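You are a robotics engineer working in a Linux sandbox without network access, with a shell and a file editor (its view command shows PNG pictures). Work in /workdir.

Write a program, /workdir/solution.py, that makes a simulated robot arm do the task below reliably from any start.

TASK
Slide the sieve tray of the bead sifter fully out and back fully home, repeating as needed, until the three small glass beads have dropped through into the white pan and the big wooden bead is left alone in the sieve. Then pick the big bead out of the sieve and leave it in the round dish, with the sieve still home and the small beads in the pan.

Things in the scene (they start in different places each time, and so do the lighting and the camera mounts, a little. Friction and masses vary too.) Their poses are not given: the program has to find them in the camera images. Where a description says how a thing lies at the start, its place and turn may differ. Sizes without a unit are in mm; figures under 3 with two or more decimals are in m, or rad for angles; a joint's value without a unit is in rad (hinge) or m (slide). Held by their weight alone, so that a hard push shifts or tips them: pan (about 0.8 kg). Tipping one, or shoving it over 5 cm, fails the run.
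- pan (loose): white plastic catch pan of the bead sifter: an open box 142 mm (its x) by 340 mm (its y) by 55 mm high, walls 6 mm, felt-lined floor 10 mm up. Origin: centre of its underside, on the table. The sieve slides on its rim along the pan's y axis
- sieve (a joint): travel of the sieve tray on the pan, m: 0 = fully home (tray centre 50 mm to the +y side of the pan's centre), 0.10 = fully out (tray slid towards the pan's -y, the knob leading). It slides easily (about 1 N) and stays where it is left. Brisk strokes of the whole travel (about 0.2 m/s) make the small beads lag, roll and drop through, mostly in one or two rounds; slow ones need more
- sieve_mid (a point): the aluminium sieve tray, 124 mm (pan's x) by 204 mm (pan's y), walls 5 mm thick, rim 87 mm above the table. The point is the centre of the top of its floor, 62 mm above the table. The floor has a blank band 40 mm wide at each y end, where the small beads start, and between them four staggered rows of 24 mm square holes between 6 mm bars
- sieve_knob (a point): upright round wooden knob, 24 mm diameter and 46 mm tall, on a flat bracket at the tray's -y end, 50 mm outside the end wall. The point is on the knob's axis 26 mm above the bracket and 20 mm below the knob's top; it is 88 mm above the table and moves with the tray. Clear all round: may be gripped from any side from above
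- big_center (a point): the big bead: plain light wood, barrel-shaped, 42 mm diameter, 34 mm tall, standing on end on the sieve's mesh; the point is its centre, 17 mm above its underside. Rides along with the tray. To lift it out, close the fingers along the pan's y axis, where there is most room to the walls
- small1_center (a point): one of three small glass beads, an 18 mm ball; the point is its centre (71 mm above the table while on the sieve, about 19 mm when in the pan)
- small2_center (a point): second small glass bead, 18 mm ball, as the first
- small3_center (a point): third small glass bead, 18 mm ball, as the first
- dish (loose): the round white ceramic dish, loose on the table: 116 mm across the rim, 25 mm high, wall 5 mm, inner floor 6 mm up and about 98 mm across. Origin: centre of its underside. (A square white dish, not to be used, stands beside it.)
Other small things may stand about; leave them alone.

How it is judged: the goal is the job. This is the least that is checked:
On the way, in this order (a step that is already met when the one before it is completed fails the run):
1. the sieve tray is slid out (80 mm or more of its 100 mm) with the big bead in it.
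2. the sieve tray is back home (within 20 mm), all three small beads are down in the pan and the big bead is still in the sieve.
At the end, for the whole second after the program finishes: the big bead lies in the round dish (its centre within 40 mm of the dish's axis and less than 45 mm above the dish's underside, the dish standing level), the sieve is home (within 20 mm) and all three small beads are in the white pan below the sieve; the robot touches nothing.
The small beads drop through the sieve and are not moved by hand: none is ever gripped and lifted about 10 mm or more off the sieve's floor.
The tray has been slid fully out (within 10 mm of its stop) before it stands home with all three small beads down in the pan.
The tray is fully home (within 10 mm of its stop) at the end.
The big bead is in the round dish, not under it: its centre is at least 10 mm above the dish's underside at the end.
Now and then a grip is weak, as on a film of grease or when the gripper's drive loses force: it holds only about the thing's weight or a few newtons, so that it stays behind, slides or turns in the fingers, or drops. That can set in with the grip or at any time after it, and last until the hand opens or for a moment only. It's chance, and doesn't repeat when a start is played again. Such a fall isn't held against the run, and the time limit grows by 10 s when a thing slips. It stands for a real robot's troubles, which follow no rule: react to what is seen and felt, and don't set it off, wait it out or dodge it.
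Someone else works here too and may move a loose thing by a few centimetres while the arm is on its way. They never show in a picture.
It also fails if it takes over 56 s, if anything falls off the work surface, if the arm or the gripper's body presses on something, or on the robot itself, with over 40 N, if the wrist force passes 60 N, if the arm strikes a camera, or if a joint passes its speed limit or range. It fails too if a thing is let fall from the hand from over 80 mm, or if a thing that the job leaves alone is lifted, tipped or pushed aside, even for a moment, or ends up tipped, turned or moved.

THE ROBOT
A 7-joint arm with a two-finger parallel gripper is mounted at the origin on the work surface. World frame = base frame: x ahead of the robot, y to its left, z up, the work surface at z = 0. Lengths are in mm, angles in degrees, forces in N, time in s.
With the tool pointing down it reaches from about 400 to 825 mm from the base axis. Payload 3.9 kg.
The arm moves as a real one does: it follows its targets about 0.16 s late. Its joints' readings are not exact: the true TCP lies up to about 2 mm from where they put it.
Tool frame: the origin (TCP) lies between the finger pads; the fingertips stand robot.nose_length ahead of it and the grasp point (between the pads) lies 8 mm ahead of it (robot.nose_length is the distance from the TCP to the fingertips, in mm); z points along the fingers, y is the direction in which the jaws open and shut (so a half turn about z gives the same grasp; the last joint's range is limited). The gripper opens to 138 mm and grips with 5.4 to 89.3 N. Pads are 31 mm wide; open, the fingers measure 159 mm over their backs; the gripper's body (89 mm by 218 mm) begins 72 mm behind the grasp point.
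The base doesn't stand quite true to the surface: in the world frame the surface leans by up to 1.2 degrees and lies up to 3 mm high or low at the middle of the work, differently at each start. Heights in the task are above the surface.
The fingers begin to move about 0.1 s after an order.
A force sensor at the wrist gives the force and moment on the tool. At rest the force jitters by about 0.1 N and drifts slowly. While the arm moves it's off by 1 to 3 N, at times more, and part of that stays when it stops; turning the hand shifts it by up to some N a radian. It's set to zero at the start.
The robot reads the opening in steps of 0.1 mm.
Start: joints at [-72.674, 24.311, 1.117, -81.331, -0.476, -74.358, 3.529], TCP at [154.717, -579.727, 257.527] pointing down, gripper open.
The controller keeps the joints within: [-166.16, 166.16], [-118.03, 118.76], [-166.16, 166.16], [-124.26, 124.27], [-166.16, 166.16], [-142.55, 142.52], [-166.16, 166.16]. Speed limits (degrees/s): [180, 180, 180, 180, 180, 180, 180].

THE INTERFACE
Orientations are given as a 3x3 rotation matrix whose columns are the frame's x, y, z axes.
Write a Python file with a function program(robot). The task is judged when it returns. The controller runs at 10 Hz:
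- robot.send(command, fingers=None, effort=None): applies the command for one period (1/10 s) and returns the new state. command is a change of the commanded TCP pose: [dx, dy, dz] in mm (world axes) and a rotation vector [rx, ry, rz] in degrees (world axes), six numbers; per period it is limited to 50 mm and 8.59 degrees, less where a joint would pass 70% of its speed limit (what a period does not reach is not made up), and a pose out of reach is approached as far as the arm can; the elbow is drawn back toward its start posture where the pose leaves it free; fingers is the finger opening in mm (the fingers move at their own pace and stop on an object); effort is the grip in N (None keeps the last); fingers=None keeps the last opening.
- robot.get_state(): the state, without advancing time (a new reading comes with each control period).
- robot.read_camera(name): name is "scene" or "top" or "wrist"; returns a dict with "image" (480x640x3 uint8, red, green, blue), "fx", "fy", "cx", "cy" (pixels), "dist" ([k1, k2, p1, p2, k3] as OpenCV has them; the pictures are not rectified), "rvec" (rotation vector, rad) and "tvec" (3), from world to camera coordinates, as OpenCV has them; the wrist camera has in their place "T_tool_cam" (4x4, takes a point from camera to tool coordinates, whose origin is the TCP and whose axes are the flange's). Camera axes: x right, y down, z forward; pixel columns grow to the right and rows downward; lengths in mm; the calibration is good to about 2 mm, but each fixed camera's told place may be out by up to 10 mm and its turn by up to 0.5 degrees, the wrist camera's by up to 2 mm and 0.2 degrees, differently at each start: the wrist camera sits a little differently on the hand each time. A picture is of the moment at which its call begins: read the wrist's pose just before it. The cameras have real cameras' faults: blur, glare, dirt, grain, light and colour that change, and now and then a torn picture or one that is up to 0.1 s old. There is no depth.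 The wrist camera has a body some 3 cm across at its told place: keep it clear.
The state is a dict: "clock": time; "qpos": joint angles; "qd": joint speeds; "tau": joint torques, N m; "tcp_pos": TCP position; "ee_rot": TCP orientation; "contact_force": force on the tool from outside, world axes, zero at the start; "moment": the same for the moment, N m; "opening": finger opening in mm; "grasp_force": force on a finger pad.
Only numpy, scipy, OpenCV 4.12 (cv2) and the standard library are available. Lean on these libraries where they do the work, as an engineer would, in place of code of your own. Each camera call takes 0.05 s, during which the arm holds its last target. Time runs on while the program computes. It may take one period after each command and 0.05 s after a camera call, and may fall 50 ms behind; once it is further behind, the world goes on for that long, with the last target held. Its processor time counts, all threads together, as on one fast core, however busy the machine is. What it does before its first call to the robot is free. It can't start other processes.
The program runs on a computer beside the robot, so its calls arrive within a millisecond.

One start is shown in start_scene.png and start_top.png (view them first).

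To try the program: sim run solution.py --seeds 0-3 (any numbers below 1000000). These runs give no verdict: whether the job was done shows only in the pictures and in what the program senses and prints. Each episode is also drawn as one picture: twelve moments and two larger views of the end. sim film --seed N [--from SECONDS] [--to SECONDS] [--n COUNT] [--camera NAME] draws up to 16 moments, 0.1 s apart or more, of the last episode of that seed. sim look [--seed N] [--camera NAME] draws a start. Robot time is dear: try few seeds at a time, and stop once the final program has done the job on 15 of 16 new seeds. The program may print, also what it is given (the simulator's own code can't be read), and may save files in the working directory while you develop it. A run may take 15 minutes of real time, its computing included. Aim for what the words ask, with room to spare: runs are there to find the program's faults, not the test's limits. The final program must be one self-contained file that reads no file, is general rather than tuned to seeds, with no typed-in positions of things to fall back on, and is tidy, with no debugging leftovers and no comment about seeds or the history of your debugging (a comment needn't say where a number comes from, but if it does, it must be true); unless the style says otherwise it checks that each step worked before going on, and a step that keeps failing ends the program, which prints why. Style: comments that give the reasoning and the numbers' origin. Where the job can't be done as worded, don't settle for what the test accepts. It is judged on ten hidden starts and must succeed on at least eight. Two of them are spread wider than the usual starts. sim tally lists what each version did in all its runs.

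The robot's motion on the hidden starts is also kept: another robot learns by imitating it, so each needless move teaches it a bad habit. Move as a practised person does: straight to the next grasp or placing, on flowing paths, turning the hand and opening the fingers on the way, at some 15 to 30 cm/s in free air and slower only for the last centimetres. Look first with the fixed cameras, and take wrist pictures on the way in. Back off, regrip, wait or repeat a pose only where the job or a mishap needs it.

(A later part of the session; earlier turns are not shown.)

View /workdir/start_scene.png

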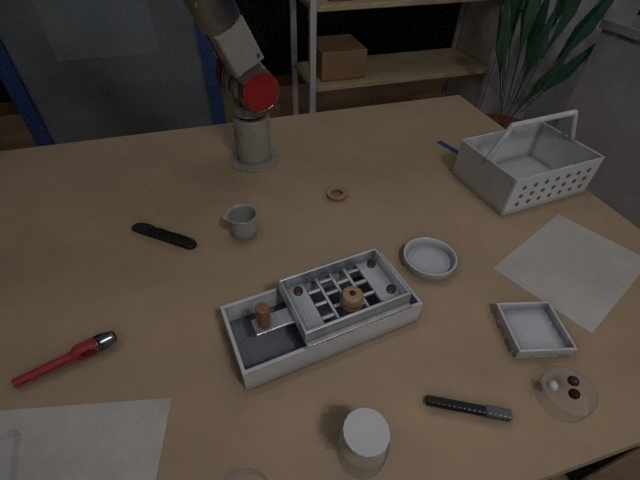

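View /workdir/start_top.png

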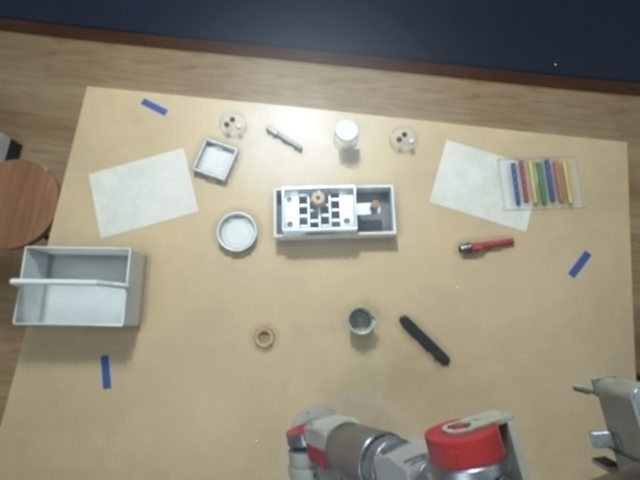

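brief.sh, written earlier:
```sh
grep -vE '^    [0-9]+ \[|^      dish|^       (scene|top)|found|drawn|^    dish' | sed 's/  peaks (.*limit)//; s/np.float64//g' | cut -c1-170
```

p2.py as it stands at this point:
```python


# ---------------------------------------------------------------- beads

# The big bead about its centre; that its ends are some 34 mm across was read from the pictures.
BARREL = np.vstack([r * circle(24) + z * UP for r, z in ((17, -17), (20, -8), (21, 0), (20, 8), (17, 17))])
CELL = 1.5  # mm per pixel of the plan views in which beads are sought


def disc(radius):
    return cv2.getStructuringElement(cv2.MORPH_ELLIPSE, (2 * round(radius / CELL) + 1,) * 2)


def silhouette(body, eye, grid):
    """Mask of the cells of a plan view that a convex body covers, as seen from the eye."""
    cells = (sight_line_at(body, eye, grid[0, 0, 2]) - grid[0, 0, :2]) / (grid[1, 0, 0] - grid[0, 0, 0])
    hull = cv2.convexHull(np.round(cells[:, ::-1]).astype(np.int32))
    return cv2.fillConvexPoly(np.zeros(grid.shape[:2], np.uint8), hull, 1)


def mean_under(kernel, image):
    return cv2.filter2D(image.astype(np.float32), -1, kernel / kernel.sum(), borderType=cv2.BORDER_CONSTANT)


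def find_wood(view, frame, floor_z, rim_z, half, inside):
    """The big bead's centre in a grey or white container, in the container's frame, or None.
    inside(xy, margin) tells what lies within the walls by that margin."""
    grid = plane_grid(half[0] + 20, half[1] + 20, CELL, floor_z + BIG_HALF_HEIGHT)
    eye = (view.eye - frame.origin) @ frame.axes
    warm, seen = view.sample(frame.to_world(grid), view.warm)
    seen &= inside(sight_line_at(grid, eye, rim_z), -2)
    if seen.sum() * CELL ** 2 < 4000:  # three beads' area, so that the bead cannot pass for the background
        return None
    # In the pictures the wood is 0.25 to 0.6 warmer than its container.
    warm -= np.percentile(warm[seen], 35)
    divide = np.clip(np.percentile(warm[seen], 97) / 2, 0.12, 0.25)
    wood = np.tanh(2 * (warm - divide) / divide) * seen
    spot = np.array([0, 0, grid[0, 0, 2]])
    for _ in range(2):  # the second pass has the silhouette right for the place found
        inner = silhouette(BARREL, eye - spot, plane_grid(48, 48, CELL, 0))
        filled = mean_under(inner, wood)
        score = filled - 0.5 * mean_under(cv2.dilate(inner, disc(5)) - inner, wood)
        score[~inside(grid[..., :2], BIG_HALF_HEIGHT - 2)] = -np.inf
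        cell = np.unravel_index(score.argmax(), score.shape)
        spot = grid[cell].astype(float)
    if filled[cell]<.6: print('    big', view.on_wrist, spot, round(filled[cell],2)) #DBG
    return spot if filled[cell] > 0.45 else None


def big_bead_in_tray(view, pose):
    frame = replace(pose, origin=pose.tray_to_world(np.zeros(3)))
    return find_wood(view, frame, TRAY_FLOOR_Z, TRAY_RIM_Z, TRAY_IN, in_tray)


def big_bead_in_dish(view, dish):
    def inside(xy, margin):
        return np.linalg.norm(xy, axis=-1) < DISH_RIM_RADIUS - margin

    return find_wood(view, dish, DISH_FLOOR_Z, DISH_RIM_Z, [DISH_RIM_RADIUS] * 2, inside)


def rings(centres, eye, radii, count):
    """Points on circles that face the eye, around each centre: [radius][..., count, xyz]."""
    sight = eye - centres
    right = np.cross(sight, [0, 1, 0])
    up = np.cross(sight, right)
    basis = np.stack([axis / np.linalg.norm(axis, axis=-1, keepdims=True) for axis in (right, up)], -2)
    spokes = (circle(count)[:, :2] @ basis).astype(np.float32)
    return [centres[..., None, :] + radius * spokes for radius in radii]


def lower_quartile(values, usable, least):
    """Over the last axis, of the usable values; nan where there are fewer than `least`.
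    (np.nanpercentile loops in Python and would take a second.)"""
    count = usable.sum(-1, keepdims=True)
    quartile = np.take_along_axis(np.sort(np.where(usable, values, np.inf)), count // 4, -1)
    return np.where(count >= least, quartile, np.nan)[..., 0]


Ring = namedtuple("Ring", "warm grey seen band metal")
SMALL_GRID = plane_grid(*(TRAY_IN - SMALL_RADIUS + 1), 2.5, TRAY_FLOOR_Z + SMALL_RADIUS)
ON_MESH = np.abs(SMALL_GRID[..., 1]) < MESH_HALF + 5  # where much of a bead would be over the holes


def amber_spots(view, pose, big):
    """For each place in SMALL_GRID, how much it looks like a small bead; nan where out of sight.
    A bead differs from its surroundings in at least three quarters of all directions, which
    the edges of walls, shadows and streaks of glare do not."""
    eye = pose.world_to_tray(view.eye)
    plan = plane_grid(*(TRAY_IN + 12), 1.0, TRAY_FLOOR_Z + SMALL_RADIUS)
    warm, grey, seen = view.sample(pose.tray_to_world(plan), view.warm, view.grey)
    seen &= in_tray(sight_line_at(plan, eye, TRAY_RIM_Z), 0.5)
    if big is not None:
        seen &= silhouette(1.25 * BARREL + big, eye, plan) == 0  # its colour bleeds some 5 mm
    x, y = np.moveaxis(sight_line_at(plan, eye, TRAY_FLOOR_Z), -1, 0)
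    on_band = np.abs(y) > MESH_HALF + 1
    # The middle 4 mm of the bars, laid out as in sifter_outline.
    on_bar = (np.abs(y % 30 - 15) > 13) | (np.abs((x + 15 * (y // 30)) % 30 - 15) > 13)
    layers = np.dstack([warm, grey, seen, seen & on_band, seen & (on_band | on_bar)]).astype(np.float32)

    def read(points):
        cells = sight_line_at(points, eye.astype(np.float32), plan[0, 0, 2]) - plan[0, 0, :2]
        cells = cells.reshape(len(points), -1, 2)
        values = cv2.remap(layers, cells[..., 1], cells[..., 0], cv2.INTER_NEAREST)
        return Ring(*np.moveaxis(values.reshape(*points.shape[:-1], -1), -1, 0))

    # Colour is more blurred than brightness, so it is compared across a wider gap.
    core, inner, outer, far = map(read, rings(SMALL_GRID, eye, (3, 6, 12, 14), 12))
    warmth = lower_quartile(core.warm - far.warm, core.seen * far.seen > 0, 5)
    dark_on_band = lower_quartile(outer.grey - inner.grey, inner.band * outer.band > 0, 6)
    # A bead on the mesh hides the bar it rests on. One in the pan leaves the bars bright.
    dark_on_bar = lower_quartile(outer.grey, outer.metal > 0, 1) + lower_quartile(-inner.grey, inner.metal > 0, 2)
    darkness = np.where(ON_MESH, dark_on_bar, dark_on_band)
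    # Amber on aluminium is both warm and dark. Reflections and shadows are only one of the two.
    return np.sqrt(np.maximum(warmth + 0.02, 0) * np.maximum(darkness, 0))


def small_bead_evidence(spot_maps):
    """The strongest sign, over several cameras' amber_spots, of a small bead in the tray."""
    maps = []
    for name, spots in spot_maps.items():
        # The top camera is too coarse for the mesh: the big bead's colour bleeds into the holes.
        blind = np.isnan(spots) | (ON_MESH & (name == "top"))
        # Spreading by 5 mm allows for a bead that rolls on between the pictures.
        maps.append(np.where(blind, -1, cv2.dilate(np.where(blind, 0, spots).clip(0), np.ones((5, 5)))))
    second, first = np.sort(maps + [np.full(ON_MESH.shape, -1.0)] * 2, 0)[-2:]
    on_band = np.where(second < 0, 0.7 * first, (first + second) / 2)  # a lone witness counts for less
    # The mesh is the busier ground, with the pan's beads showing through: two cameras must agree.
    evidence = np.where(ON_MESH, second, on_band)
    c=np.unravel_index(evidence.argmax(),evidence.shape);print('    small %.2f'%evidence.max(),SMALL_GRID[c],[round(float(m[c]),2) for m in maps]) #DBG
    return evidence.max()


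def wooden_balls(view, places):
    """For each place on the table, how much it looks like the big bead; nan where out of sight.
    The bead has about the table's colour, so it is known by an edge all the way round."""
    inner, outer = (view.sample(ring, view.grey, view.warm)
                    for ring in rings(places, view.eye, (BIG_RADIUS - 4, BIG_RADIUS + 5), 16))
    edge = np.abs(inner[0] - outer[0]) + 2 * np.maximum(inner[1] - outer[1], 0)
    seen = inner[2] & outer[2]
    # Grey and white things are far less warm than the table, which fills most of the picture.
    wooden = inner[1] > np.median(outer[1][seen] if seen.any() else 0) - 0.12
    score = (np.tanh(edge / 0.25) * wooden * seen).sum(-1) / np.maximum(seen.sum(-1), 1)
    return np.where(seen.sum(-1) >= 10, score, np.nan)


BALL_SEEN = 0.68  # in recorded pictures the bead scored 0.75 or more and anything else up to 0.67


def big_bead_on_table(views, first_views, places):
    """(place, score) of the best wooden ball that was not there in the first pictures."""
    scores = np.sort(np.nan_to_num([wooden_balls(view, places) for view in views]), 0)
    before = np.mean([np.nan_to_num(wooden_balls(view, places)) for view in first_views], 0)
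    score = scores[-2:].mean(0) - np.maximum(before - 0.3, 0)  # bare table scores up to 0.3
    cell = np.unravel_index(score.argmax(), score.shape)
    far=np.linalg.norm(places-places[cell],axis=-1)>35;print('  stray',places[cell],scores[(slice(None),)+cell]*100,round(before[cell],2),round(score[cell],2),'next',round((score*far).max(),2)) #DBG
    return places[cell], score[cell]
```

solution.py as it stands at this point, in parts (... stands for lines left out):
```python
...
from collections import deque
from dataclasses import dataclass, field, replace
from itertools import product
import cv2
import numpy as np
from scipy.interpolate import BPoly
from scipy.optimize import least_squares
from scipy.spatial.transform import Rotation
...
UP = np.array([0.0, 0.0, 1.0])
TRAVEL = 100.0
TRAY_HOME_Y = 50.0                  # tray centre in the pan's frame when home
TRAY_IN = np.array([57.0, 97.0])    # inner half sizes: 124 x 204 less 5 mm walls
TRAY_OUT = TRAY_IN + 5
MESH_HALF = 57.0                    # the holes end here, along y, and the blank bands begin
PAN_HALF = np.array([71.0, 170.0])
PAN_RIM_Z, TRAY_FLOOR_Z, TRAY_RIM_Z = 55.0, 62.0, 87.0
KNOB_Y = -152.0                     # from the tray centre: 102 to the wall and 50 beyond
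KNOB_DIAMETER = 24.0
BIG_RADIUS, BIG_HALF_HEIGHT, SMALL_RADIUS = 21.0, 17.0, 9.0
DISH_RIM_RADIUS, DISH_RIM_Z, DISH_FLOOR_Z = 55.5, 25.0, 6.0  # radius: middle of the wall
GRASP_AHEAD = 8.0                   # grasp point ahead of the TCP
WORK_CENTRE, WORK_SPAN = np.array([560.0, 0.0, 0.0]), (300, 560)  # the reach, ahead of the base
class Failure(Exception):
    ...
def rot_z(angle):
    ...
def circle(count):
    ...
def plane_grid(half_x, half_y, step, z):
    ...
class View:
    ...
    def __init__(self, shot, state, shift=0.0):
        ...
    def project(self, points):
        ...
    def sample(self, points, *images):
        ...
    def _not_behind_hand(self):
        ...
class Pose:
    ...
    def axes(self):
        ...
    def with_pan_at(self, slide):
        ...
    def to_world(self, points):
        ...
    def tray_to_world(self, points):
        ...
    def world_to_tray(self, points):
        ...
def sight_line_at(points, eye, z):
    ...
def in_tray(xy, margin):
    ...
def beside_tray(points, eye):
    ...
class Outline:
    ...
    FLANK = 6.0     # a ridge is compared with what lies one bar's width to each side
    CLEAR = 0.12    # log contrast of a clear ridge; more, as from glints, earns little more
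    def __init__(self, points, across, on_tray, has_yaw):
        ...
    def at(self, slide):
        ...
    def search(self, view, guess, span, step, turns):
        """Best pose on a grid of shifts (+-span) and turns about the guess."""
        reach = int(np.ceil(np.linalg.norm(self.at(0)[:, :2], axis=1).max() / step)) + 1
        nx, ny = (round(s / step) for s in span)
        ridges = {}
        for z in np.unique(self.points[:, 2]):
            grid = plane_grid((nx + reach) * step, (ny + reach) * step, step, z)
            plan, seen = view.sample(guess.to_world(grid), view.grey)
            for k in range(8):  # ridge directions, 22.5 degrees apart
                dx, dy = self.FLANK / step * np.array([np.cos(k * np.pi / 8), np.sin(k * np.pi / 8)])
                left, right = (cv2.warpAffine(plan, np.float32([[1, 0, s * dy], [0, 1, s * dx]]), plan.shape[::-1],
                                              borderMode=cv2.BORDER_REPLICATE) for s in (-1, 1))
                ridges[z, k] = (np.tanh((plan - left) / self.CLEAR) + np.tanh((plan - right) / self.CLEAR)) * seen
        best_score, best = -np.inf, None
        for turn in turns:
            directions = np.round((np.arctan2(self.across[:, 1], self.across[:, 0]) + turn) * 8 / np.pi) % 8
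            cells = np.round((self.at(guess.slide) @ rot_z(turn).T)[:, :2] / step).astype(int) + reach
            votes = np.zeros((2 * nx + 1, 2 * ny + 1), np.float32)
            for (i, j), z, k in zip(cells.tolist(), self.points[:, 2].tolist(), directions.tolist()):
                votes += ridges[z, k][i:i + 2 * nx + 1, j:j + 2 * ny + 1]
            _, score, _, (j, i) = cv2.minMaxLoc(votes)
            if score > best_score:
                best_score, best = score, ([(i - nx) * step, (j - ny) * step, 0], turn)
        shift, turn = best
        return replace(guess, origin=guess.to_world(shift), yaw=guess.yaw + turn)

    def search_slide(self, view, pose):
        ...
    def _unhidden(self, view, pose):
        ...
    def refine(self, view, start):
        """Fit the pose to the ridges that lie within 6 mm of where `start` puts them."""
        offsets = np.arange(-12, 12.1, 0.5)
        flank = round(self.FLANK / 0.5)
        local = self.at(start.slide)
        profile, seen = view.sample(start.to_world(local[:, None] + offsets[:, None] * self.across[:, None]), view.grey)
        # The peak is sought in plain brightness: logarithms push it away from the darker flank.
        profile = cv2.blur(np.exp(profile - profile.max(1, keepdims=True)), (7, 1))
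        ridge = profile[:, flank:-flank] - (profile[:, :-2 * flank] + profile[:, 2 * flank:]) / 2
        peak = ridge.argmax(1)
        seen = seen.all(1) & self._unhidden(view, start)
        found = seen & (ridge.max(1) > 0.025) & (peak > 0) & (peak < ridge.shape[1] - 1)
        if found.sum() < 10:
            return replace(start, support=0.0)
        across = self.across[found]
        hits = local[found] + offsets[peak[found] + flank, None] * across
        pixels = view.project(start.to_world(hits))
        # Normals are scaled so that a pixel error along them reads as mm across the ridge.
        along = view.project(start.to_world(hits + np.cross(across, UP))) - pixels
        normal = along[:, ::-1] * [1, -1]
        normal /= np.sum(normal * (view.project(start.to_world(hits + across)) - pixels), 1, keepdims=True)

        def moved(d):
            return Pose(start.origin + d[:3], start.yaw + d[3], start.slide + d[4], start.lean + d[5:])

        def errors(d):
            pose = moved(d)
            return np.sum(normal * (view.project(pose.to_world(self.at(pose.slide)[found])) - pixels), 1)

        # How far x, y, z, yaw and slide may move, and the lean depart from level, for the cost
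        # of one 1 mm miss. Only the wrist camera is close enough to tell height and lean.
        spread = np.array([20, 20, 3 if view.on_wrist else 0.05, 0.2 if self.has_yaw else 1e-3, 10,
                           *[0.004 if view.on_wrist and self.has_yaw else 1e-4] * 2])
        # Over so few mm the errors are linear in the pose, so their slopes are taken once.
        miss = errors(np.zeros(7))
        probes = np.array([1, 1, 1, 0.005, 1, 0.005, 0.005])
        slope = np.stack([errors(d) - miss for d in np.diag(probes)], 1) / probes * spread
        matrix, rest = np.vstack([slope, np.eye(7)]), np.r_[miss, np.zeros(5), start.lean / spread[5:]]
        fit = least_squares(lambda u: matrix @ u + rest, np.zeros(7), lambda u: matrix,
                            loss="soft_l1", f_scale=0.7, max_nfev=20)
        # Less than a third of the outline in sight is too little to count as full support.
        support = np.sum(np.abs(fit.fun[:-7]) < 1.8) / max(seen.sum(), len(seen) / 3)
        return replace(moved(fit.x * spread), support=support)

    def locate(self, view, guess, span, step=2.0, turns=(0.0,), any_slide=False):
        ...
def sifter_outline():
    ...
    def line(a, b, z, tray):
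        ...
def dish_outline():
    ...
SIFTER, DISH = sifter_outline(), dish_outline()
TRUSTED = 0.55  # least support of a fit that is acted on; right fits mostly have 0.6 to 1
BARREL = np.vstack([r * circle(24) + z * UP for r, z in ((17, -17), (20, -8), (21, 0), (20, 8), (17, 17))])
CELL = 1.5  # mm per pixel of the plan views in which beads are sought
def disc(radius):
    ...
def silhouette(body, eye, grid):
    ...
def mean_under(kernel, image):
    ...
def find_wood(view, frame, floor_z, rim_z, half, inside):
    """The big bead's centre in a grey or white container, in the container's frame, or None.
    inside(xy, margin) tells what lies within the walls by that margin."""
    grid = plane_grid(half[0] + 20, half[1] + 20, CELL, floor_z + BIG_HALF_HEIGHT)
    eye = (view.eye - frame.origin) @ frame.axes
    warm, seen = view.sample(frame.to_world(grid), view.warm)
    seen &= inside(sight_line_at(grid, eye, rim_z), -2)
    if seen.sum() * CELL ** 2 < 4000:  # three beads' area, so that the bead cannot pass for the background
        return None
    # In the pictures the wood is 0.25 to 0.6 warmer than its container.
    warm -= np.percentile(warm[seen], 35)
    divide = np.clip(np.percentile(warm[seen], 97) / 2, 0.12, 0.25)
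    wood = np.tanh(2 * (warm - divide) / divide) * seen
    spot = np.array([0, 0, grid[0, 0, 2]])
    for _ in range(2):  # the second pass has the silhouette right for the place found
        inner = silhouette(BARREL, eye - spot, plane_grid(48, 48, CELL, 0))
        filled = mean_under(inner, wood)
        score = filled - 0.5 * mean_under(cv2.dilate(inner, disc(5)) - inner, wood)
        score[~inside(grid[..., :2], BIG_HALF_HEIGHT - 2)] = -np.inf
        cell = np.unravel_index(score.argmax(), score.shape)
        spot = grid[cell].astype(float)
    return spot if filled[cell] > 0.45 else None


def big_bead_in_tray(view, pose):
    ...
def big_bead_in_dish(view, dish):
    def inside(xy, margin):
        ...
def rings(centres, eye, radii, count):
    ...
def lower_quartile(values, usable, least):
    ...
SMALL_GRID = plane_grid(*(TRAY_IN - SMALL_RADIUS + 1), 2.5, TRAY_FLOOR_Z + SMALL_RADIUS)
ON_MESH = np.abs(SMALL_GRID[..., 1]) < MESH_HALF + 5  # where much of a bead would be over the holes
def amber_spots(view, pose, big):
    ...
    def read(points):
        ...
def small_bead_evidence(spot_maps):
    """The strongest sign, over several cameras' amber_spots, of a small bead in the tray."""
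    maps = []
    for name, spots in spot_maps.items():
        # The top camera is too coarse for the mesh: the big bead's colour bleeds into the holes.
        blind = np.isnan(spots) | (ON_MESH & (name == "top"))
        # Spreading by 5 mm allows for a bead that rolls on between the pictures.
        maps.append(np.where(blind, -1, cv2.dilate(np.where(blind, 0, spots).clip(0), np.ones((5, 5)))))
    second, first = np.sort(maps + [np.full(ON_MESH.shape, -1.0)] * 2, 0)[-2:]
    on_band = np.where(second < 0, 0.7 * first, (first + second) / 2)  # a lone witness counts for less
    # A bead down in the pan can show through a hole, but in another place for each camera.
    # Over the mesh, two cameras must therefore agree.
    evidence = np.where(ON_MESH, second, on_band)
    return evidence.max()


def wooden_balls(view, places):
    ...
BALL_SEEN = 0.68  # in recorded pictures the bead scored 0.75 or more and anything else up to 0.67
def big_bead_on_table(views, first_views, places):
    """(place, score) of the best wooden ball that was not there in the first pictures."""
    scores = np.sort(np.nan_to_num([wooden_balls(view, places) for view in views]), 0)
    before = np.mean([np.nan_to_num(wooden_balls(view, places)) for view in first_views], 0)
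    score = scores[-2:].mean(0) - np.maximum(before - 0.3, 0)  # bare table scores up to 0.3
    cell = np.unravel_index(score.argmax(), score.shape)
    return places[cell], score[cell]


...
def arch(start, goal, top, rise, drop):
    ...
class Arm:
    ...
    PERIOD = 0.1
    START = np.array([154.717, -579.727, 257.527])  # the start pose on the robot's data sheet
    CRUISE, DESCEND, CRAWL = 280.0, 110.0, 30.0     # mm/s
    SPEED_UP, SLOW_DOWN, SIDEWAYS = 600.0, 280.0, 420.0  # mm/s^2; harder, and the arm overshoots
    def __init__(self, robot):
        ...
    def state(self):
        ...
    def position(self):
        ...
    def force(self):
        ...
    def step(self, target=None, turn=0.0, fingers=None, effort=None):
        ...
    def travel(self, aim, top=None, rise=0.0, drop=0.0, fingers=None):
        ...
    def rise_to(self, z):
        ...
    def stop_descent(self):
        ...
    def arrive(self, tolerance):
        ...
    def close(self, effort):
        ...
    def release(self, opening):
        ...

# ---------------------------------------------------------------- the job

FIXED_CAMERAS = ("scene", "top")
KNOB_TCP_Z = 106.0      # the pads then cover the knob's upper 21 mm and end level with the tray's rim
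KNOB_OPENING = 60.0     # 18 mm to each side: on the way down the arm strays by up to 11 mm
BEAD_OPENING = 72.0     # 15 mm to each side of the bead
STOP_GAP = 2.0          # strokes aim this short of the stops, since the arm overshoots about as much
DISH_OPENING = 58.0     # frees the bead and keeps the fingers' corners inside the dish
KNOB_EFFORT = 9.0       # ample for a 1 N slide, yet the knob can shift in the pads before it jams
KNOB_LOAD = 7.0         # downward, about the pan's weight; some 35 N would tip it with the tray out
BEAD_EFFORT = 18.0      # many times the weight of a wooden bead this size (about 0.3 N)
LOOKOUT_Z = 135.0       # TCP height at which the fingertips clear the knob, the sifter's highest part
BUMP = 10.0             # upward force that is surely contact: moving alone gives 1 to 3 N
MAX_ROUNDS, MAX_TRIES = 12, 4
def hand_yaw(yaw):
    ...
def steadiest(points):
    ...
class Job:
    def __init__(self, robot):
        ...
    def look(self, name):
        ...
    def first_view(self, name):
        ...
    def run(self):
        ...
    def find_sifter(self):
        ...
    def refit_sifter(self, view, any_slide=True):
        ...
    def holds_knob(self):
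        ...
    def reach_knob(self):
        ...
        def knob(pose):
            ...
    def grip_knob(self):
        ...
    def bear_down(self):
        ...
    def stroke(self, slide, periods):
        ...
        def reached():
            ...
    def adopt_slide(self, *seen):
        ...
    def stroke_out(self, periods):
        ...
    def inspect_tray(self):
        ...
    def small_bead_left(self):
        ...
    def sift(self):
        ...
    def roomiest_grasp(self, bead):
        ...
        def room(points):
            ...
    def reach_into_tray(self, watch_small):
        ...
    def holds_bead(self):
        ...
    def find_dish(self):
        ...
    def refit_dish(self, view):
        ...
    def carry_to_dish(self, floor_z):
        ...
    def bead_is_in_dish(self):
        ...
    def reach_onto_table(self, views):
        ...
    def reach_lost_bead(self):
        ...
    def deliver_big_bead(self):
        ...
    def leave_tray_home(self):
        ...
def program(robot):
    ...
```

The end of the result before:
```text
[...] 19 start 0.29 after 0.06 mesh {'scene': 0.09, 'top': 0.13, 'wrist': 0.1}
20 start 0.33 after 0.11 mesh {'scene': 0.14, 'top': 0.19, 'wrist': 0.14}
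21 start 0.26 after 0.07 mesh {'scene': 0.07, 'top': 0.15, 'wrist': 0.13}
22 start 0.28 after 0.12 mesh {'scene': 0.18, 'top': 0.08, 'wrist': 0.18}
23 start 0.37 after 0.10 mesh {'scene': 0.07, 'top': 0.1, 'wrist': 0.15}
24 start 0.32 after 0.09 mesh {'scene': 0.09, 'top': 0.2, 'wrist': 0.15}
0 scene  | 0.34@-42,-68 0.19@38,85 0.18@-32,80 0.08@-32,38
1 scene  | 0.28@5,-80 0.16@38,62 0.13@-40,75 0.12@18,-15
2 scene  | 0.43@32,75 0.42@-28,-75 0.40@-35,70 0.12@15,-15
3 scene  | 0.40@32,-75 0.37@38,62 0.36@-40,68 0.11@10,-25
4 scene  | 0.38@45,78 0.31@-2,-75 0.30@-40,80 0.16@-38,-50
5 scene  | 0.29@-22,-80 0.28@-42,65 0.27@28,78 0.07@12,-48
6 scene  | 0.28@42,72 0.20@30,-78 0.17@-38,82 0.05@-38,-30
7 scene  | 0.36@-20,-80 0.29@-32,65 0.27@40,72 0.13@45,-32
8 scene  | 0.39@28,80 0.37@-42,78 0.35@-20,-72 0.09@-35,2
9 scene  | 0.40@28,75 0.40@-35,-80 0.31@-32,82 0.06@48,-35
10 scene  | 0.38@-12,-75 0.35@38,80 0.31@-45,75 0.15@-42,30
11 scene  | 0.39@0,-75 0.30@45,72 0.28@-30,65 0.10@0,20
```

```bash
cd /workdir; python3 - <<'E'
def rep(s,a,b):
    assert a in s,a
    return s.replace(a,b)
s=open('p2.py').read()
s=rep(s,"np.where(ON_MESH, second, on_band)","np.where(ON_MESH, 0.8 * second, on_band)")
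s=rep(s,"    # The mesh is the busier ground, with the pan's beads showing through: two cameras must agree.","    # The mesh is busier ground, with the pan's beads showing through. There two cameras must\n    # agree, and more clearly.")
s=rep(s,"    # In the pictures the wood is 0.25 to 0.6 warmer than its container.\n","    # Wood is what lies more than halfway from the container's colour to the warmest in sight.\n")
s=rep(s,"  # bare table scores up to 0.3","  # grain alone gives about 0.3")
open('p2.py','w').write(s)
s=open('p4.py').read()
s=rep(s,"STOP_GAP = 2.0          # strokes aim this short of the stops, since the arm overshoots about as much","STOP_GAP = 1.0          # strokes aim this short of the stops; the arm lands within some 6 mm of its aim")
s=rep(s,"(0.145 if","(0.15 if")
open('p4.py','w').write(s)
E
cat p1.py p2.py p3.py p4.py | grep -v '#DBG' > solution.py; awk 'length>112{print FILENAME":"FNR": "length}' solution.py; sed -n '/^# -* beads/,/^# -* motion/p' solution.py
```

```bash
cd /workdir; sleep 1; sed -n '/^# -* the job/,$p' solution.py
```

```text
solution.py:196: 115
solution.py:198: 114
solution.py:237: 120
solution.py:422: 114
# ---------------------------------------------------------------- beads

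# The big bead about its centre; that its ends are some 34 mm across was read from the pictures.
BARREL = np.vstack([r * circle(24) + z * UP for r, z in ((17, -17), (20, -8), (21, 0), (20, 8), (17, 17))])
CELL = 1.5  # mm per pixel of the plan views in which beads are sought


def disc(radius):
    return cv2.getStructuringElement(cv2.MORPH_ELLIPSE, (2 * round(radius / CELL) + 1,) * 2)


def silhouette(body, eye, grid):
    """Mask of the cells of a plan view that a convex body covers, as seen from the eye."""
    cells = (sight_line_at(body, eye, grid[0, 0, 2]) - grid[0, 0, :2]) / (grid[1, 0, 0] - grid[0, 0, 0])
    hull = cv2.convexHull(np.round(cells[:, ::-1]).astype(np.int32))
    return cv2.fillConvexPoly(np.zeros(grid.shape[:2], np.uint8), hull, 1)


def mean_under(kernel, image):
    return cv2.filter2D(image.astype(np.float32), -1, kernel / kernel.sum(), borderType=cv2.BORDER_CONSTANT)


def find_wood(view, frame, floor_z, rim_z, half, inside):
    """The big bead's centre in a grey or white container, in the container's frame, or None.
    inside(xy, margin) tells what lies within the walls by that margin."""
    grid = plane_grid(half[0] + 20, half[1] + 20, CELL, floor_z + BIG_HALF_HEIGHT)
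    eye = (view.eye - frame.origin) @ frame.axes
    warm, seen = view.sample(frame.to_world(grid), view.warm)
    seen &= inside(sight_line_at(grid, eye, rim_z), -2)
    if seen.sum() * CELL ** 2 < 4000:  # three beads' area, so that the bead cannot pass for the background
        return None
    # Wood is what lies more than halfway from the container's colour to the warmest in sight.
    warm -= np.percentile(warm[seen], 35)
    divide = np.clip(np.percentile(warm[seen], 97) / 2, 0.12, 0.25)
    wood = np.tanh(2 * (warm - divide) / divide) * seen
    spot = np.array([0, 0, grid[0, 0, 2]])
    for _ in range(2):  # the second pass has the silhouette right for the place found
        inner = silhouette(BARREL, eye - spot, plane_grid(48, 48, CELL, 0))
        filled = mean_under(inner, wood)
        score = filled - 0.5 * mean_under(cv2.dilate(inner, disc(5)) - inner, wood)
        score[~inside(grid[..., :2], BIG_HALF_HEIGHT - 2)] = -np.inf
        cell = np.unravel_index(score.argmax(), score.shape)
        spot = grid[cell].astype(float)
    return spot if filled[cell] > 0.45 else None


def big_bead_in_tray(view, pose):
    frame = replace(pose, origin=pose.tray_to_world(np.zeros(3)))
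    return find_wood(view, frame, TRAY_FLOOR_Z, TRAY_RIM_Z, TRAY_IN, in_tray)


def big_bead_in_dish(view, dish):
    def inside(xy, margin):
        return np.linalg.norm(xy, axis=-1) < DISH_RIM_RADIUS - margin

    return find_wood(view, dish, DISH_FLOOR_Z, DISH_RIM_Z, [DISH_RIM_RADIUS] * 2, inside)


def rings(centres, eye, radii, count):
    """Points on circles that face the eye, around each centre: [radius][..., count, xyz]."""
    sight = eye - centres
    right = np.cross(sight, [0, 1, 0])
    up = np.cross(sight, right)
    basis = np.stack([axis / np.linalg.norm(axis, axis=-1, keepdims=True) for axis in (right, up)], -2)
    spokes = (circle(count)[:, :2] @ basis).astype(np.float32)
    return [centres[..., None, :] + radius * spokes for radius in radii]


def lower_quartile(values, usable, least):
    """Over the last axis, of the usable values; nan where there are fewer than `least`.
    (np.nanpercentile loops in Python and would take a second.)"""
    count = usable.sum(-1, keepdims=True)
    quartile = np.take_along_axis(np.sort(np.where(usable, values, np.inf)), count // 4, -1)
    return np.where(count >= least, quartile, np.nan)[..., 0]


Ring = namedtuple("Ring", "warm grey seen band metal")
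SMALL_GRID = plane_grid(*(TRAY_IN - SMALL_RADIUS + 1), 2.5, TRAY_FLOOR_Z + SMALL_RADIUS)
ON_MESH = np.abs(SMALL_GRID[..., 1]) < MESH_HALF + 5  # where much of a bead would be over the holes


def amber_spots(view, pose, big):
    """For each place in SMALL_GRID, how much it looks like a small bead; nan where out of sight.
    A bead differs from its surroundings in at least three quarters of all directions, which
    the edges of walls, shadows and streaks of glare do not."""
    eye = pose.world_to_tray(view.eye)
    plan = plane_grid(*(TRAY_IN + 12), 1.0, TRAY_FLOOR_Z + SMALL_RADIUS)
    warm, grey, seen = view.sample(pose.tray_to_world(plan), view.warm, view.grey)
    seen &= in_tray(sight_line_at(plan, eye, TRAY_RIM_Z), 0.5)
    if big is not None:
        seen &= silhouette(1.25 * BARREL + big, eye, plan) == 0  # its colour bleeds some 5 mm
    x, y = np.moveaxis(sight_line_at(plan, eye, TRAY_FLOOR_Z), -1, 0)
    on_band = np.abs(y) > MESH_HALF + 1
    # The middle 4 mm of the bars, laid out as in sifter_outline.
    on_bar = (np.abs(y % 30 - 15) > 13) | (np.abs((x + 15 * (y // 30)) % 30 - 15) > 13)
    layers = np.dstack([warm, grey, seen, seen & on_band, seen & (on_band | on_bar)]).astype(np.float32)

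    def read(points):
        cells = sight_line_at(points, eye.astype(np.float32), plan[0, 0, 2]) - plan[0, 0, :2]
        cells = cells.reshape(len(points), -1, 2)
        values = cv2.remap(layers, cells[..., 1], cells[..., 0], cv2.INTER_NEAREST)
        return Ring(*np.moveaxis(values.reshape(*points.shape[:-1], -1), -1, 0))

    # Colour is more blurred than brightness, so it is compared across a wider gap.
    core, inner, outer, far = map(read, rings(SMALL_GRID, eye, (3, 6, 12, 14), 12))
    warmth = lower_quartile(core.warm - far.warm, core.seen * far.seen > 0, 5)
    dark_on_band = lower_quartile(outer.grey - inner.grey, inner.band * outer.band > 0, 6)
    # A bead on the mesh hides the bar it rests on. One in the pan leaves the bars bright.
    dark_on_bar = lower_quartile(outer.grey, outer.metal > 0, 1) + lower_quartile(-inner.grey, inner.metal > 0, 2)
    darkness = np.where(ON_MESH, dark_on_bar, dark_on_band)
    # Amber on aluminium is both warm and dark. Reflections and shadows are only one of the two.
    return np.sqrt(np.maximum(warmth + 0.02, 0) * np.maximum(darkness, 0))


def small_bead_evidence(spot_maps):
    """The strongest sign, over several cameras' amber_spots, of a small bead in the tray."""
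    maps = []
    for name, spots in spot_maps.items():
        # The top camera is too coarse for the mesh: the big bead's colour bleeds into the holes.
        blind = np.isnan(spots) | (ON_MESH & (name == "top"))
        # Spreading by 5 mm allows for a bead that rolls on between the pictures.
        maps.append(np.where(blind, -1, cv2.dilate(np.where(blind, 0, spots).clip(0), np.ones((5, 5)))))
    second, first = np.sort(maps + [np.full(ON_MESH.shape, -1.0)] * 2, 0)[-2:]
    on_band = np.where(second < 0, 0.7 * first, (first + second) / 2)  # a lone witness counts for less
    # The mesh is busier ground, with the pan's beads showing through. There two cameras must
    # agree, and more clearly.
    evidence = np.where(ON_MESH, 0.8 * second, on_band)
    return evidence.max()


def wooden_balls(view, places):
    """For each place on the table, how much it looks like the big bead; nan where out of sight.
    The bead has about the table's colour, so it is known by an edge all the way round."""
    inner, outer = (view.sample(ring, view.grey, view.warm)
                    for ring in rings(places, view.eye, (BIG_RADIUS - 4, BIG_RADIUS + 5), 16))
    edge = np.abs(inner[0] - outer[0]) + 2 * np.maximum(inner[1] - outer[1], 0)
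    seen = inner[2] & outer[2]
    # Grey and white things are far less warm than the table, which fills most of the picture.
    wooden = inner[1] > np.median(outer[1][seen] if seen.any() else 0) - 0.12
    score = (np.tanh(edge / 0.25) * wooden * seen).sum(-1) / np.maximum(seen.sum(-1), 1)
    return np.where(seen.sum(-1) >= 10, score, np.nan)


BALL_SEEN = 0.68  # in recorded pictures the bead scored 0.75 or more and anything else up to 0.67


def big_bead_on_table(views, first_views, places):
    """(place, score) of the best wooden ball that was not there in the first pictures."""
    scores = np.sort(np.nan_to_num([wooden_balls(view, places) for view in views]), 0)
    before = np.mean([np.nan_to_num(wooden_balls(view, places)) for view in first_views], 0)
    score = scores[-2:].mean(0) - np.maximum(before - 0.3, 0)  # grain alone gives about 0.3
    cell = np.unravel_index(score.argmax(), score.shape)
    return places[cell], score[cell]


# ---------------------------------------------------------------- motion
```

```text
# ---------------------------------------------------------------- the job

FIXED_CAMERAS = ("scene", "top")
KNOB_TCP_Z = 106.0      # the pads then cover the knob's upper 21 mm and end level with the tray's rim
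KNOB_OPENING = 60.0     # 18 mm to each side: on the way down the arm strays by up to 11 mm
BEAD_OPENING = 72.0     # 15 mm to each side of the bead
STOP_GAP = 1.0          # strokes aim this short of the stops; the arm lands within some 6 mm of its aim
DISH_OPENING = 58.0     # frees the bead and keeps the fingers' corners inside the dish
KNOB_EFFORT = 9.0       # ample for a 1 N slide, yet the knob can shift in the pads before it jams
KNOB_LOAD = 7.0         # downward, about the pan's weight; some 35 N would tip it with the tray out
BEAD_EFFORT = 18.0      # many times the weight of a wooden bead this size (about 0.3 N)
LOOKOUT_Z = 135.0       # TCP height at which the fingertips clear the knob, the sifter's highest part
BUMP = 10.0             # upward force that is surely contact: moving alone gives 1 to 3 N
MAX_ROUNDS, MAX_TRIES = 12, 4


def hand_yaw(yaw):
    """Of the two equal grasps, the one with the wrist camera facing away from the base."""
    return (yaw + np.pi / 2) % np.pi - np.pi / 2


def steadiest(points):
    """Index, from the end, of the most central of the last three sightings. This outvotes a
    single stale or torn picture, yet follows a thing that has really been moved."""
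    recent = np.array(points[:-4:-1])
    return -1 - int(np.linalg.norm(recent[:, None] - recent, axis=2).sum(1).argmin())


class Job:
    def __init__(self, robot):
        self.robot = robot
        self.arm = Arm(robot)
        self.shifts = {name: np.zeros(3) for name in FIXED_CAMERAS}
        self.first_shots = {}   # each camera's first picture: the table before anything fell on it
        self.sifter = self.dish = None
        self.big = None         # the big bead in the tray's frame
        self.spots = {}         # each camera's latest amber_spots
        self.unloaded = 0.0     # the vertical force reading just before the knob was gripped
        self.rounds = 0

    def look(self, name):
        state = self.robot.get_state()
        shot = self.robot.read_camera(name)
        self.first_shots.setdefault(name, (shot, state))
        return View(shot, state, self.shifts.get(name))

    def first_view(self, name):
        return View(*self.first_shots[name], self.shifts[name])

    def run(self):
        self.find_sifter()
        for _ in range(MAX_TRIES):
            self.sift()
            if self.reach_into_tray(watch_small=True):
                break
        else:
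            raise Failure("small beads keep turning up in the sieve")
        self.deliver_big_bead()
        self.leave_tray_home()

    # ---- sifting

    def find_sifter(self):
        """Search the whole reach, at any turn. The top camera has the plainer view."""
        for _ in range(MAX_TRIES):
            for view in [self.look("top"), self.look("scene")]:
                # The tray has most of the outline, so it is found even if the guessed slide is off.
                pose = SIFTER.locate(view, Pose(WORK_CENTRE, slide=5.0), WORK_SPAN, 4.0,
                                     np.radians(np.arange(-180, 180, 3)), any_slide=True)
                if pose.support > TRUSTED:
                    self.sifter = pose
                    return
        raise Failure("the sifter is not to be seen")

    def refit_sifter(self, view, any_slide=True):
        """The sifter in one picture, near where it last was, or None. A fixed camera can be out
        by 10 mm, and as much again by its turn, so it gets a wider search."""
        span = 24 if view.on_wrist else 45
        pose = SIFTER.locate(view, self.sifter, (span, span), 3.0, np.radians([-2, 0, 2]), any_slide)
        return pose if pose.support > 0.8 * TRUSTED else None  # so near, a wrong fit is unlikely

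    def holds_knob(self):
        return abs(self.arm.state["opening"] - KNOB_DIAMETER) < 4

    def reach_knob(self):
        """Go to the knob, following it with the wrist camera. True on getting there."""
        arm, fits, knobs = self.arm, [], []

        def knob(pose):
            # 1.5 mm outward: closing may then pull the tray a little, but not ram its stop.
            return pose.tray_to_world([0, KNOB_Y - 1.5, KNOB_TCP_Z])

        rise = max(0.0, LOOKOUT_Z - arm.target[2])
        rest = arm.force[2]
        path = arm.travel(lambda: (knob(self.sifter), hand_yaw(self.sifter.yaw)),
                          180 if rise else 230, rise, 32, KNOB_OPENING)
        for count, left in enumerate(path):
            if left < 50 and (not fits or arm.force[2] - rest > BUMP):
                arm.stop_descent()
                return False
            if 5 < left < 210 and count % 2:  # from here on the sifter is in view
                # The wide search allows for the fixed camera's error and for someone moving the pan.
                pose = SIFTER.locate(self.look("wrist"), self.sifter, (72, 72), 3.0,
                                     np.radians(np.arange(-14, 15, 2)))
                if pose.support > TRUSTED:
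                    fits.append(pose)
                    knobs.append(knob(pose))
                    self.sifter = fits[steadiest(knobs)]
        arm.arrive(7)  # it covers the rest while the fingers start to move
        return True

    def grip_knob(self):
        """Take hold of the knob and measure how far out the tray then stands."""
        for _ in range(MAX_TRIES):
            if self.reach_knob():
                self.unloaded = self.arm.force[2]
                self.arm.close(KNOB_EFFORT)
                if self.holds_knob():
                    self.sifter = self.refit_sifter(self.look("wrist"), any_slide=False) or self.sifter
                    return
                self.arm.release(KNOB_OPENING)
            print("Missed the knob; looking again.")
            self.arm.rise_to(LOOKOUT_Z + 60)
            self.find_sifter()
        raise Failure("could not take hold of the knob")

    def bear_down(self):
        """This period's change of height that keeps a light load on the held knob. Left alone,
        the hand creeps into lifting it, and the unloaded pan then slides along with the tray."""
        load = self.arm.force[2] - self.unloaded
        sunk = KNOB_TCP_Z - self.sifter.world_to_tray(self.arm.target)[2]
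        # The fingertips start 25 mm above the bracket, so they may sink 15 mm.
        return np.clip(0.1 * (load - KNOB_LOAD), -0.9 if sunk < 15 else 0, 0.15) * UP

    def stroke(self, slide, periods):
        """Bring the held tray to this slide in one smooth stroke."""
        arm, pose = self.arm, self.sifter
        outward = -pose.axes[:, 1]
        held_at = arm.position
        length = slide - pose.slide - (arm.target - held_at) @ outward

        def reached():
            return pose.slide + (arm.position - held_at) @ outward

        # Minimum jerk: a hard landing would shove the pan and walk the big bead toward a wall.
        t = np.linspace(0, 1, periods + 1)
        for share in np.diff(t ** 3 * (10 - 15 * t + 6 * t * t)):
            arm.step(arm.target + outward * length * share + self.bear_down())
        # The arm is 0.16 s behind, and its joints' friction can leave it 7 mm short: lead it on.
        for waited in range(7):
            short = slide - reached()
            if short * np.sign(slide - pose.slide) < 3:
                break
            arm.step(arm.target + outward * np.clip(short / 2, -3, 3) * (waited > 0) + self.bear_down())
        self.sifter = replace(pose, slide=reached())

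    def adopt_slide(self, *seen):
        """The hand tells where the tray is, but only pictures tell whether the pan kept still."""
        self.sifter = self.sifter.with_pan_at(float(np.clip(np.median(seen), 0, TRAVEL)))

    def stroke_out(self, periods):
        """True once the tray is within 7 mm of its outer stop."""
        for _ in range(2):
            self.stroke(TRAVEL - STOP_GAP, periods)
            if not self.holds_knob():
                return False
            slides = [self.sifter.slide]
            for name in FIXED_CAMERAS:  # the second is only asked if the first disagrees with the hand
                pose = self.refit_sifter(self.look(name))
                slides.append(slides[0] if pose is None else pose.slide)
                if abs(slides[-1] - slides[0]) < 5:
                    break
            self.adopt_slide(*slides)
            if self.sifter.slide > TRAVEL - 7:
                return True
        return False

    def inspect_tray(self):
        """Look into the tray with all three cameras, since each has blind spots and glare."""
        self.spots, poses = {}, {}
        for name in (*FIXED_CAMERAS, "wrist"):
            view = self.look(name)
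            pose = self.refit_sifter(view)
            if pose is None:
                continue
            if not poses and not view.on_wrist:  # from the knob the wrist sees half the bead at best
                big = big_bead_in_tray(view, pose)
                self.big = self.big if big is None else big
            poses[name] = pose
            self.spots[name] = amber_spots(view, pose, self.big)
        slides = [poses.get(name, self.sifter).slide for name in (*FIXED_CAMERAS, "wrist")]
        if "wrist" in poses:
            # All three have just seen the same thing, which ties the fixed cameras to the arm.
            self.sifter = poses.pop("wrist")
            for name, pose in poses.items():
                self.shifts[name] += self.sifter.tray_to_world(UP) - pose.tray_to_world(UP)
        self.adopt_slide(*slides)

    def small_bead_left(self):
        """In recorded pictures a bead mostly gave 0.2 or more, an empty tray up to 0.14. A bead
        seldom outlasts three rounds, but a flare does, so from then on it takes clearer signs."""
        return small_bead_evidence(self.spots) > (0.15 if self.rounds < 3 else 0.185)

    def sift(self):
        """Stroke out and home until the tray is seen to be home with no small bead in it."""
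        self.grip_knob()
        while self.rounds < MAX_ROUNDS:
            # Seven periods peak at 0.26 m/s. A bead that stays put gets brisker strokes.
            periods = 7 if self.rounds < 2 else (6, 5)[self.rounds % 2]
            self.rounds += 1
            was_out = self.stroke_out(periods)
            if was_out:
                self.stroke(STOP_GAP, periods)
            if not (was_out and self.holds_knob()):
                print("The tray did not follow the hand; taking a new grip.")
                self.arm.release(KNOB_OPENING)
                self.arm.rise_to(LOOKOUT_Z + 60)
                self.find_sifter()
                self.grip_knob()
                continue
            for _ in range(MAX_TRIES):
                self.inspect_tray()
                if len(self.spots) >= 2:
                    break
            if self.spots and not self.small_bead_left():
                if self.sifter.slide > 6.5:
                    self.stroke(STOP_GAP, 4)
                self.arm.release(KNOB_OPENING)
                return
        raise Failure(f"the sieve is still not seen clear of small beads after {MAX_ROUNDS} rounds")

    # ---- the big bead

    def roomiest_grasp(self, bead):
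        """(yaw, opening, mm to the nearest wall) of the grasp that keeps the fingers clear of
        the walls with the least turning."""
        def room(points):
            local = self.sifter.world_to_tray(points)[:, :2]
            if bead[2] > self.sifter.origin[2] + TRAY_FLOOR_Z:
                return (TRAY_IN - np.abs(local)).min()
            past_pan = (np.abs(local + [0, TRAY_HOME_Y - self.sifter.slide]) - PAN_HALF).max(1)
            past_dish = np.linalg.norm((points - self.dish.origin)[:, :2], axis=1) - DISH_RIM_RADIUS
            return min(past_pan.min(), past_dish.min() - 2.5)  # half the dish's wall

        grasps = []
        for yaw, opening in product(hand_yaw(self.sifter.yaw + np.radians(np.arange(0, 180, 15))),
                                    (BEAD_OPENING, DISH_OPENING)):
            # The fingers are 31 mm wide and (159 - 138) / 2 thick.
            across = np.outer((-1, 1), opening / 2 + np.array([0, 5, 10.5])).ravel()
            tips = np.array(list(product((-15.5, 0, 15.5), across, [0])))
            grasps.append((yaw, opening, room(bead + tips @ rot_z(yaw).T)))
        return max(grasps, key=lambda g: min(g[2], 5) - abs(g[0] - self.arm.yaw) + 0.05 * g[1])

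    def reach_into_tray(self, watch_small):
        """Bring the open fingers around the big bead, following it with the wrist camera. The
        way leads over the tray's far end; False if a small bead comes into view there."""
        arm, sightings = self.arm, []
        if self.big is None:
            self.big = (TRAY_FLOOR_Z + BIG_HALF_HEIGHT) * UP  # head for the middle and look from there
        yaw, opening, room = self.roomiest_grasp(self.sifter.tray_to_world(self.big))
        # Gripping 2 mm above the bead's middle keeps the fingertips 8 mm above the mesh.
        tcp_z = self.big[2] + 2 + GRASP_AHEAD
        if room < 3:  # a cornered bead is taken by its top, which stands 9 mm above the rim
            yaw, opening = hand_yaw(self.sifter.yaw), BEAD_OPENING
            tcp_z = TRAY_RIM_Z + 2 + self.robot.nose_length
        rest = arm.force[2]
        path = arm.travel(lambda: (self.sifter.tray_to_world([*self.big[:2], tcp_z]), yaw),
                          180 if watch_small else LOOKOUT_Z, max(0.0, LOOKOUT_Z - arm.target[2]), 35, opening)
        for count, left in enumerate(path):
            if left < 40 and arm.force[2] - rest > BUMP:
                arm.stop_descent()
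                break
            if not (15 < left < 170 and count % 2):
                continue
            view = self.look("wrist")
            pose = self.refit_sifter(view, any_slide=False)  # the pan's ends are out of sight
            big = None if pose is None else big_bead_in_tray(view, pose)
            if big is None:
                continue
            sightings.append((pose, big))
            self.sifter, self.big = sightings[steadiest([p.tray_to_world(b) for p, b in sightings])]
            if watch_small and left > 40:
                self.spots["wrist"] = amber_spots(view, pose, big)
                if self.small_bead_left():
                    print("A small bead is still in the sieve; sifting again.")
                    return False
        arm.arrive(5)
        return True

    def holds_bead(self):
        """The bead is 34 mm from end to end and 48 mm from corner to corner."""
        return 30 < self.arm.state["opening"] < 51

    def find_dish(self):
        """Search the reach in the first pictures, in which the arm hides nothing."""
        for name in reversed(FIXED_CAMERAS):
            guess = Pose(WORK_CENTRE + self.sifter.origin[2] * UP)
            self.dish = DISH.locate(self.first_view(name), guess, WORK_SPAN, 3.0)
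            if self.dish.support > TRUSTED:
                return
        raise Failure("the round dish is not to be seen")

    def refit_dish(self, view):
        """The dish in one picture, or None. Someone may have moved it by a few cm."""
        pose = DISH.locate(view, self.dish, (70, 70))
        return pose if pose.support > TRUSTED else None

    def carry_to_dish(self, floor_z):
        """Lift the held bead off a floor of that height and lower it into the dish. Breaks off
        if the grip gives way."""
        arm, fits = self.arm, []
        hang = arm.position[2] - floor_z  # from the TCP down to the bead's underside
        rise = self.sifter.origin[2] + TRAY_RIM_Z + 8 - floor_z
        rest = arm.force[2]
        # Aiming 1.5 mm high allows for the error in the dish's height without pressing on it.
        path = arm.travel(lambda: (self.dish.origin + (DISH_FLOOR_Z + hang + 1.5) * UP, arm.yaw), 175, rise, 30)
        for count, left in enumerate(path):
            # A grip felt to fail before the bead is off its floor is given up there and then.
            weak = arm.state["grasp_force"] < BEAD_EFFORT / 3 and arm.position[2] - hang < floor_z + 5
            if weak or not self.holds_bead():
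                return
            if left < 45 and arm.force[2] - rest > BUMP / 2:  # the bead has touched down early
                arm.stop_descent()
                return
            if 5 < left < 200 and count % 2:
                pose = self.refit_dish(self.look("wrist"))
                if pose is None and not fits:
                    pose = self.refit_dish(self.look("scene"))
                if pose is not None:
                    fits.append(pose)
                    self.dish = fits[steadiest([fit.origin for fit in fits])]
        arm.arrive(4)

    def bead_is_in_dish(self):
        for name in ("wrist", "scene"):  # the arm hides the dish from the top camera
            view = self.look(name)
            if big_bead_in_dish(view, self.refit_dish(view) or self.dish) is not None:
                return True
        return False

    def reach_onto_table(self, views):
        """Put the fingers around a bead that lies on the table. False if none is seen."""
        arm = self.arm
        first_views = [self.first_view(name) for name in FIXED_CAMERAS]
        # Its centre is 17 mm up when it stands and 21 mm when it lies.
        places = plane_grid(260, 320, 4.0, self.sifter.origin[2] + 19) + arm.target * [1, 1, 0]
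        bead, score = big_bead_on_table(views.values(), first_views, places)
        if score < BALL_SEEN:
            return False
        yaw, opening, room = self.roomiest_grasp(bead)
        if room < -3:  # more than the error in the bead's place could explain
            raise Failure("there is no room for the fingers around the fallen bead")
        places = plane_grid(12, 12, 1.5, 0) + bead
        rest = arm.force[2]
        # Come straight down from above the sifter's height, in case the bead lies beside it.
        for count, left in enumerate(arm.travel(lambda: (bead + GRASP_AHEAD * UP, yaw), 180, 0, 100, opening)):
            if left < 100 and arm.force[2] - rest > BUMP:
                arm.stop_descent()
                return False
            if 40 < left < 110 and count % 2:
                closer, score = big_bead_on_table([self.look("wrist")], first_views, places)
                bead = closer if score > BALL_SEEN else bead
        arm.arrive(5)
        return True

    def reach_lost_bead(self):
        """Find the bead after a slip and put the fingers around it. Returns its floor's height."""
        for attempt in range(MAX_TRIES):
            views = {name: self.look(name) for name in ("wrist", *FIXED_CAMERAS)}
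            for view in views.values():
                pose = self.refit_sifter(view)
                self.big = None if pose is None else big_bead_in_tray(view, pose)
                if self.big is not None:
                    self.reach_into_tray(watch_small=False)
                    return self.sifter.origin[2] + TRAY_FLOOR_Z
            if attempt and self.reach_onto_table(views):  # by now it has stopped rolling
                return self.sifter.origin[2]
            self.arm.rise_to(LOOKOUT_Z + 60 * (attempt + 1))  # see more and hide less
        raise Failure("the big bead is lost")

    def deliver_big_bead(self):
        """With the fingers around the bead in the tray, get it into the dish."""
        floor_z = self.sifter.tray_to_world(self.big)[2] - BIG_HALF_HEIGHT
        for attempt in range(MAX_TRIES):
            if attempt:
                print("The big bead is not in the dish; fetching it again.")
                floor_z = self.reach_lost_bead()
            self.arm.close(BEAD_EFFORT)
            if self.dish is None:
                self.find_dish()
            if self.holds_bead():
                self.carry_to_dish(floor_z)
            self.arm.release(DISH_OPENING)
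            self.arm.rise_to(LOOKOUT_Z)
            if self.bead_is_in_dish():
                return
        raise Failure("could not get the big bead into the dish")

    def leave_tray_home(self):
        """Picking the bead can drag the tray. If it is over 7 mm out, slide it back."""
        for _ in range(MAX_TRIES):
            poses = [self.refit_sifter(self.look(name)) for name in FIXED_CAMERAS]
            poses = [pose for pose in poses if pose is not None]
            if poses:  # it was home when let go, so one camera's doubt is not enough
                self.sifter = min(poses, key=lambda pose: pose.slide)
            else:
                self.find_sifter()
            if self.sifter.slide < 7:
                return
            print("The tray is not home; sliding it back.")
            self.grip_knob()
            self.stroke(STOP_GAP, 7)
            self.arm.release(KNOB_OPENING)
            self.arm.rise_to(LOOKOUT_Z)
        raise Failure("the tray does not stay home")


def program(robot):
    job = Job(robot)
    try:
        job.run()
    except Failure as why:
        print(f"Stopped: {why}.")
    else:
        print(f"Done after {job.rounds} round(s): the sieve is clear and home, the big bead is in the dish.")
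```

```bash
cd /workdir; python3 - <<'E'
def rep(f,*ab):
    s=open(f).read()
    for a,b in zip(ab[::2],ab[1::2]):
        assert a in s,a
        s=s.replace(a,b)
    open(f,'w').write(s)
rep('p2.py',"loops in Python and would take a second.)","loops in Python, which is too slow for a whole grid.)",
"# grain alone gives about 0.3","# empty places scored up to about 0.3",
"    dark_on_bar = lower_quartile(outer.grey, outer.metal > 0, 1) + lower_quartile(-inner.grey, inner.metal > 0, 2)","    dark_on_bar = (lower_quartile(outer.grey, outer.metal > 0, 1)\n                   + lower_quartile(-inner.grey, inner.metal > 0, 2))")
rep('p4.py',"self.spots, poses = {}, {}","self.spots, poses, big = {}, {}, None","if not poses and not view.on_wrist:","if big is None and not view.on_wrist:")
rep('p1.py','''                left, right = (cv2.warpAffine(plan, np.float32([[1, 0, s * dy], [0, 1, s * dx]]), plan.shape[::-1],
                                              borderMode=cv2.BORDER_REPLICATE) for s in (-1, 1))
                ridges[z, k] = (np.tanh((plan - left) / self.CLEAR) + np.tanh((plan - right) / self.CLEAR)) * seen''',
'''                flanks = (cv2.warpAffine(plan, np.float32([[1, 0, s * dy], [0, 1, s * dx]]), plan.shape[::-1],
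                                         borderMode=cv2.BORDER_REPLICATE) for s in (-1, 1))
                ridges[z, k] = sum(np.tanh((plan - flank) / self.CLEAR) for flank in flanks) * seen''',
'''        profile, seen = view.sample(start.to_world(local[:, None] + offsets[:, None] * self.across[:, None]), view.grey)''',
'''        cuts = local[:, None] + offsets[:, None] * self.across[:, None]
        profile, seen = view.sample(start.to_world(cuts), view.grey)''')
E
cat p1.py p2.py p3.py p4.py | grep -v '#DBG' > solution.py; sim run solution.py --seeds 100-107 | tee f1.txt | sh brief.sh
```

```text
seed 100: ran (13.68 s, 0.18 s of it while the program computed)
: {'wrist_N': 15.31, 'joint_speed': 0.19}
  printed:
    Done after 1 round(s): the sieve is clear and home, the big bead is in the dish.
seed 101: ran (12.99 s, 0.19 s of it while the program computed)
: {'wrist_N': 15.92, 'joint_speed': 0.19}
  printed:
    Done after 1 round(s): the sieve is clear and home, the big bead is in the dish.
seed 102: ran (13.46 s, 0.21 s of it while the program computed)
: {'wrist_N': 15.94, 'joint_speed': 0.23}; upsets: ['dish was moved 26 mm at 9.3 s']
  printed:
    Done after 1 round(s): the sieve is clear and home, the big bead is in the dish.
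seed 103: ran (13.68 s, 0.18 s of it while the program computed)
: {'wrist_N': 12.68, 'joint_speed': 0.19}; upsets: ['dish was moved 18 mm at 9.5 s']
  printed:
    Done after 1 round(s): the sieve is clear and home, the big bead is in the dish.
seed 104: ran (13.14 s, 0.14 s of it while the program computed)
: {'wrist_N': 14.97, 'joint_speed': 0.17}
  printed:
    Done after 1 round(s): the sieve is clear and home, the big bead is in the dish.
seed 105: ran (13.57 s, 0.23 s of it while the program computed)
: {'wrist_N': 14.02, 'joint_speed': 0.18}; upsets: ['dish was moved 29 mm at 9.6 s']
  printed:
    Done after 1 round(s): the sieve is clear and home, the big bead is in the dish.
seed 106: ran (13.37 s, 0.17 s of it while the program computed)
: {'wrist_N': 17.66, 'joint_speed': 0.16}
  printed:
    Done after 1 round(s): the sieve is clear and home, the big bead is in the dish.
seed 107: ran (13.36 s, 0.16 s of it while the program computed)
: {'wrist_N': 10.16, 'joint_speed': 0.21}
  printed:
    Done after 1 round(s): the sieve is clear and home, the big bead is in the dish.
8 run
```

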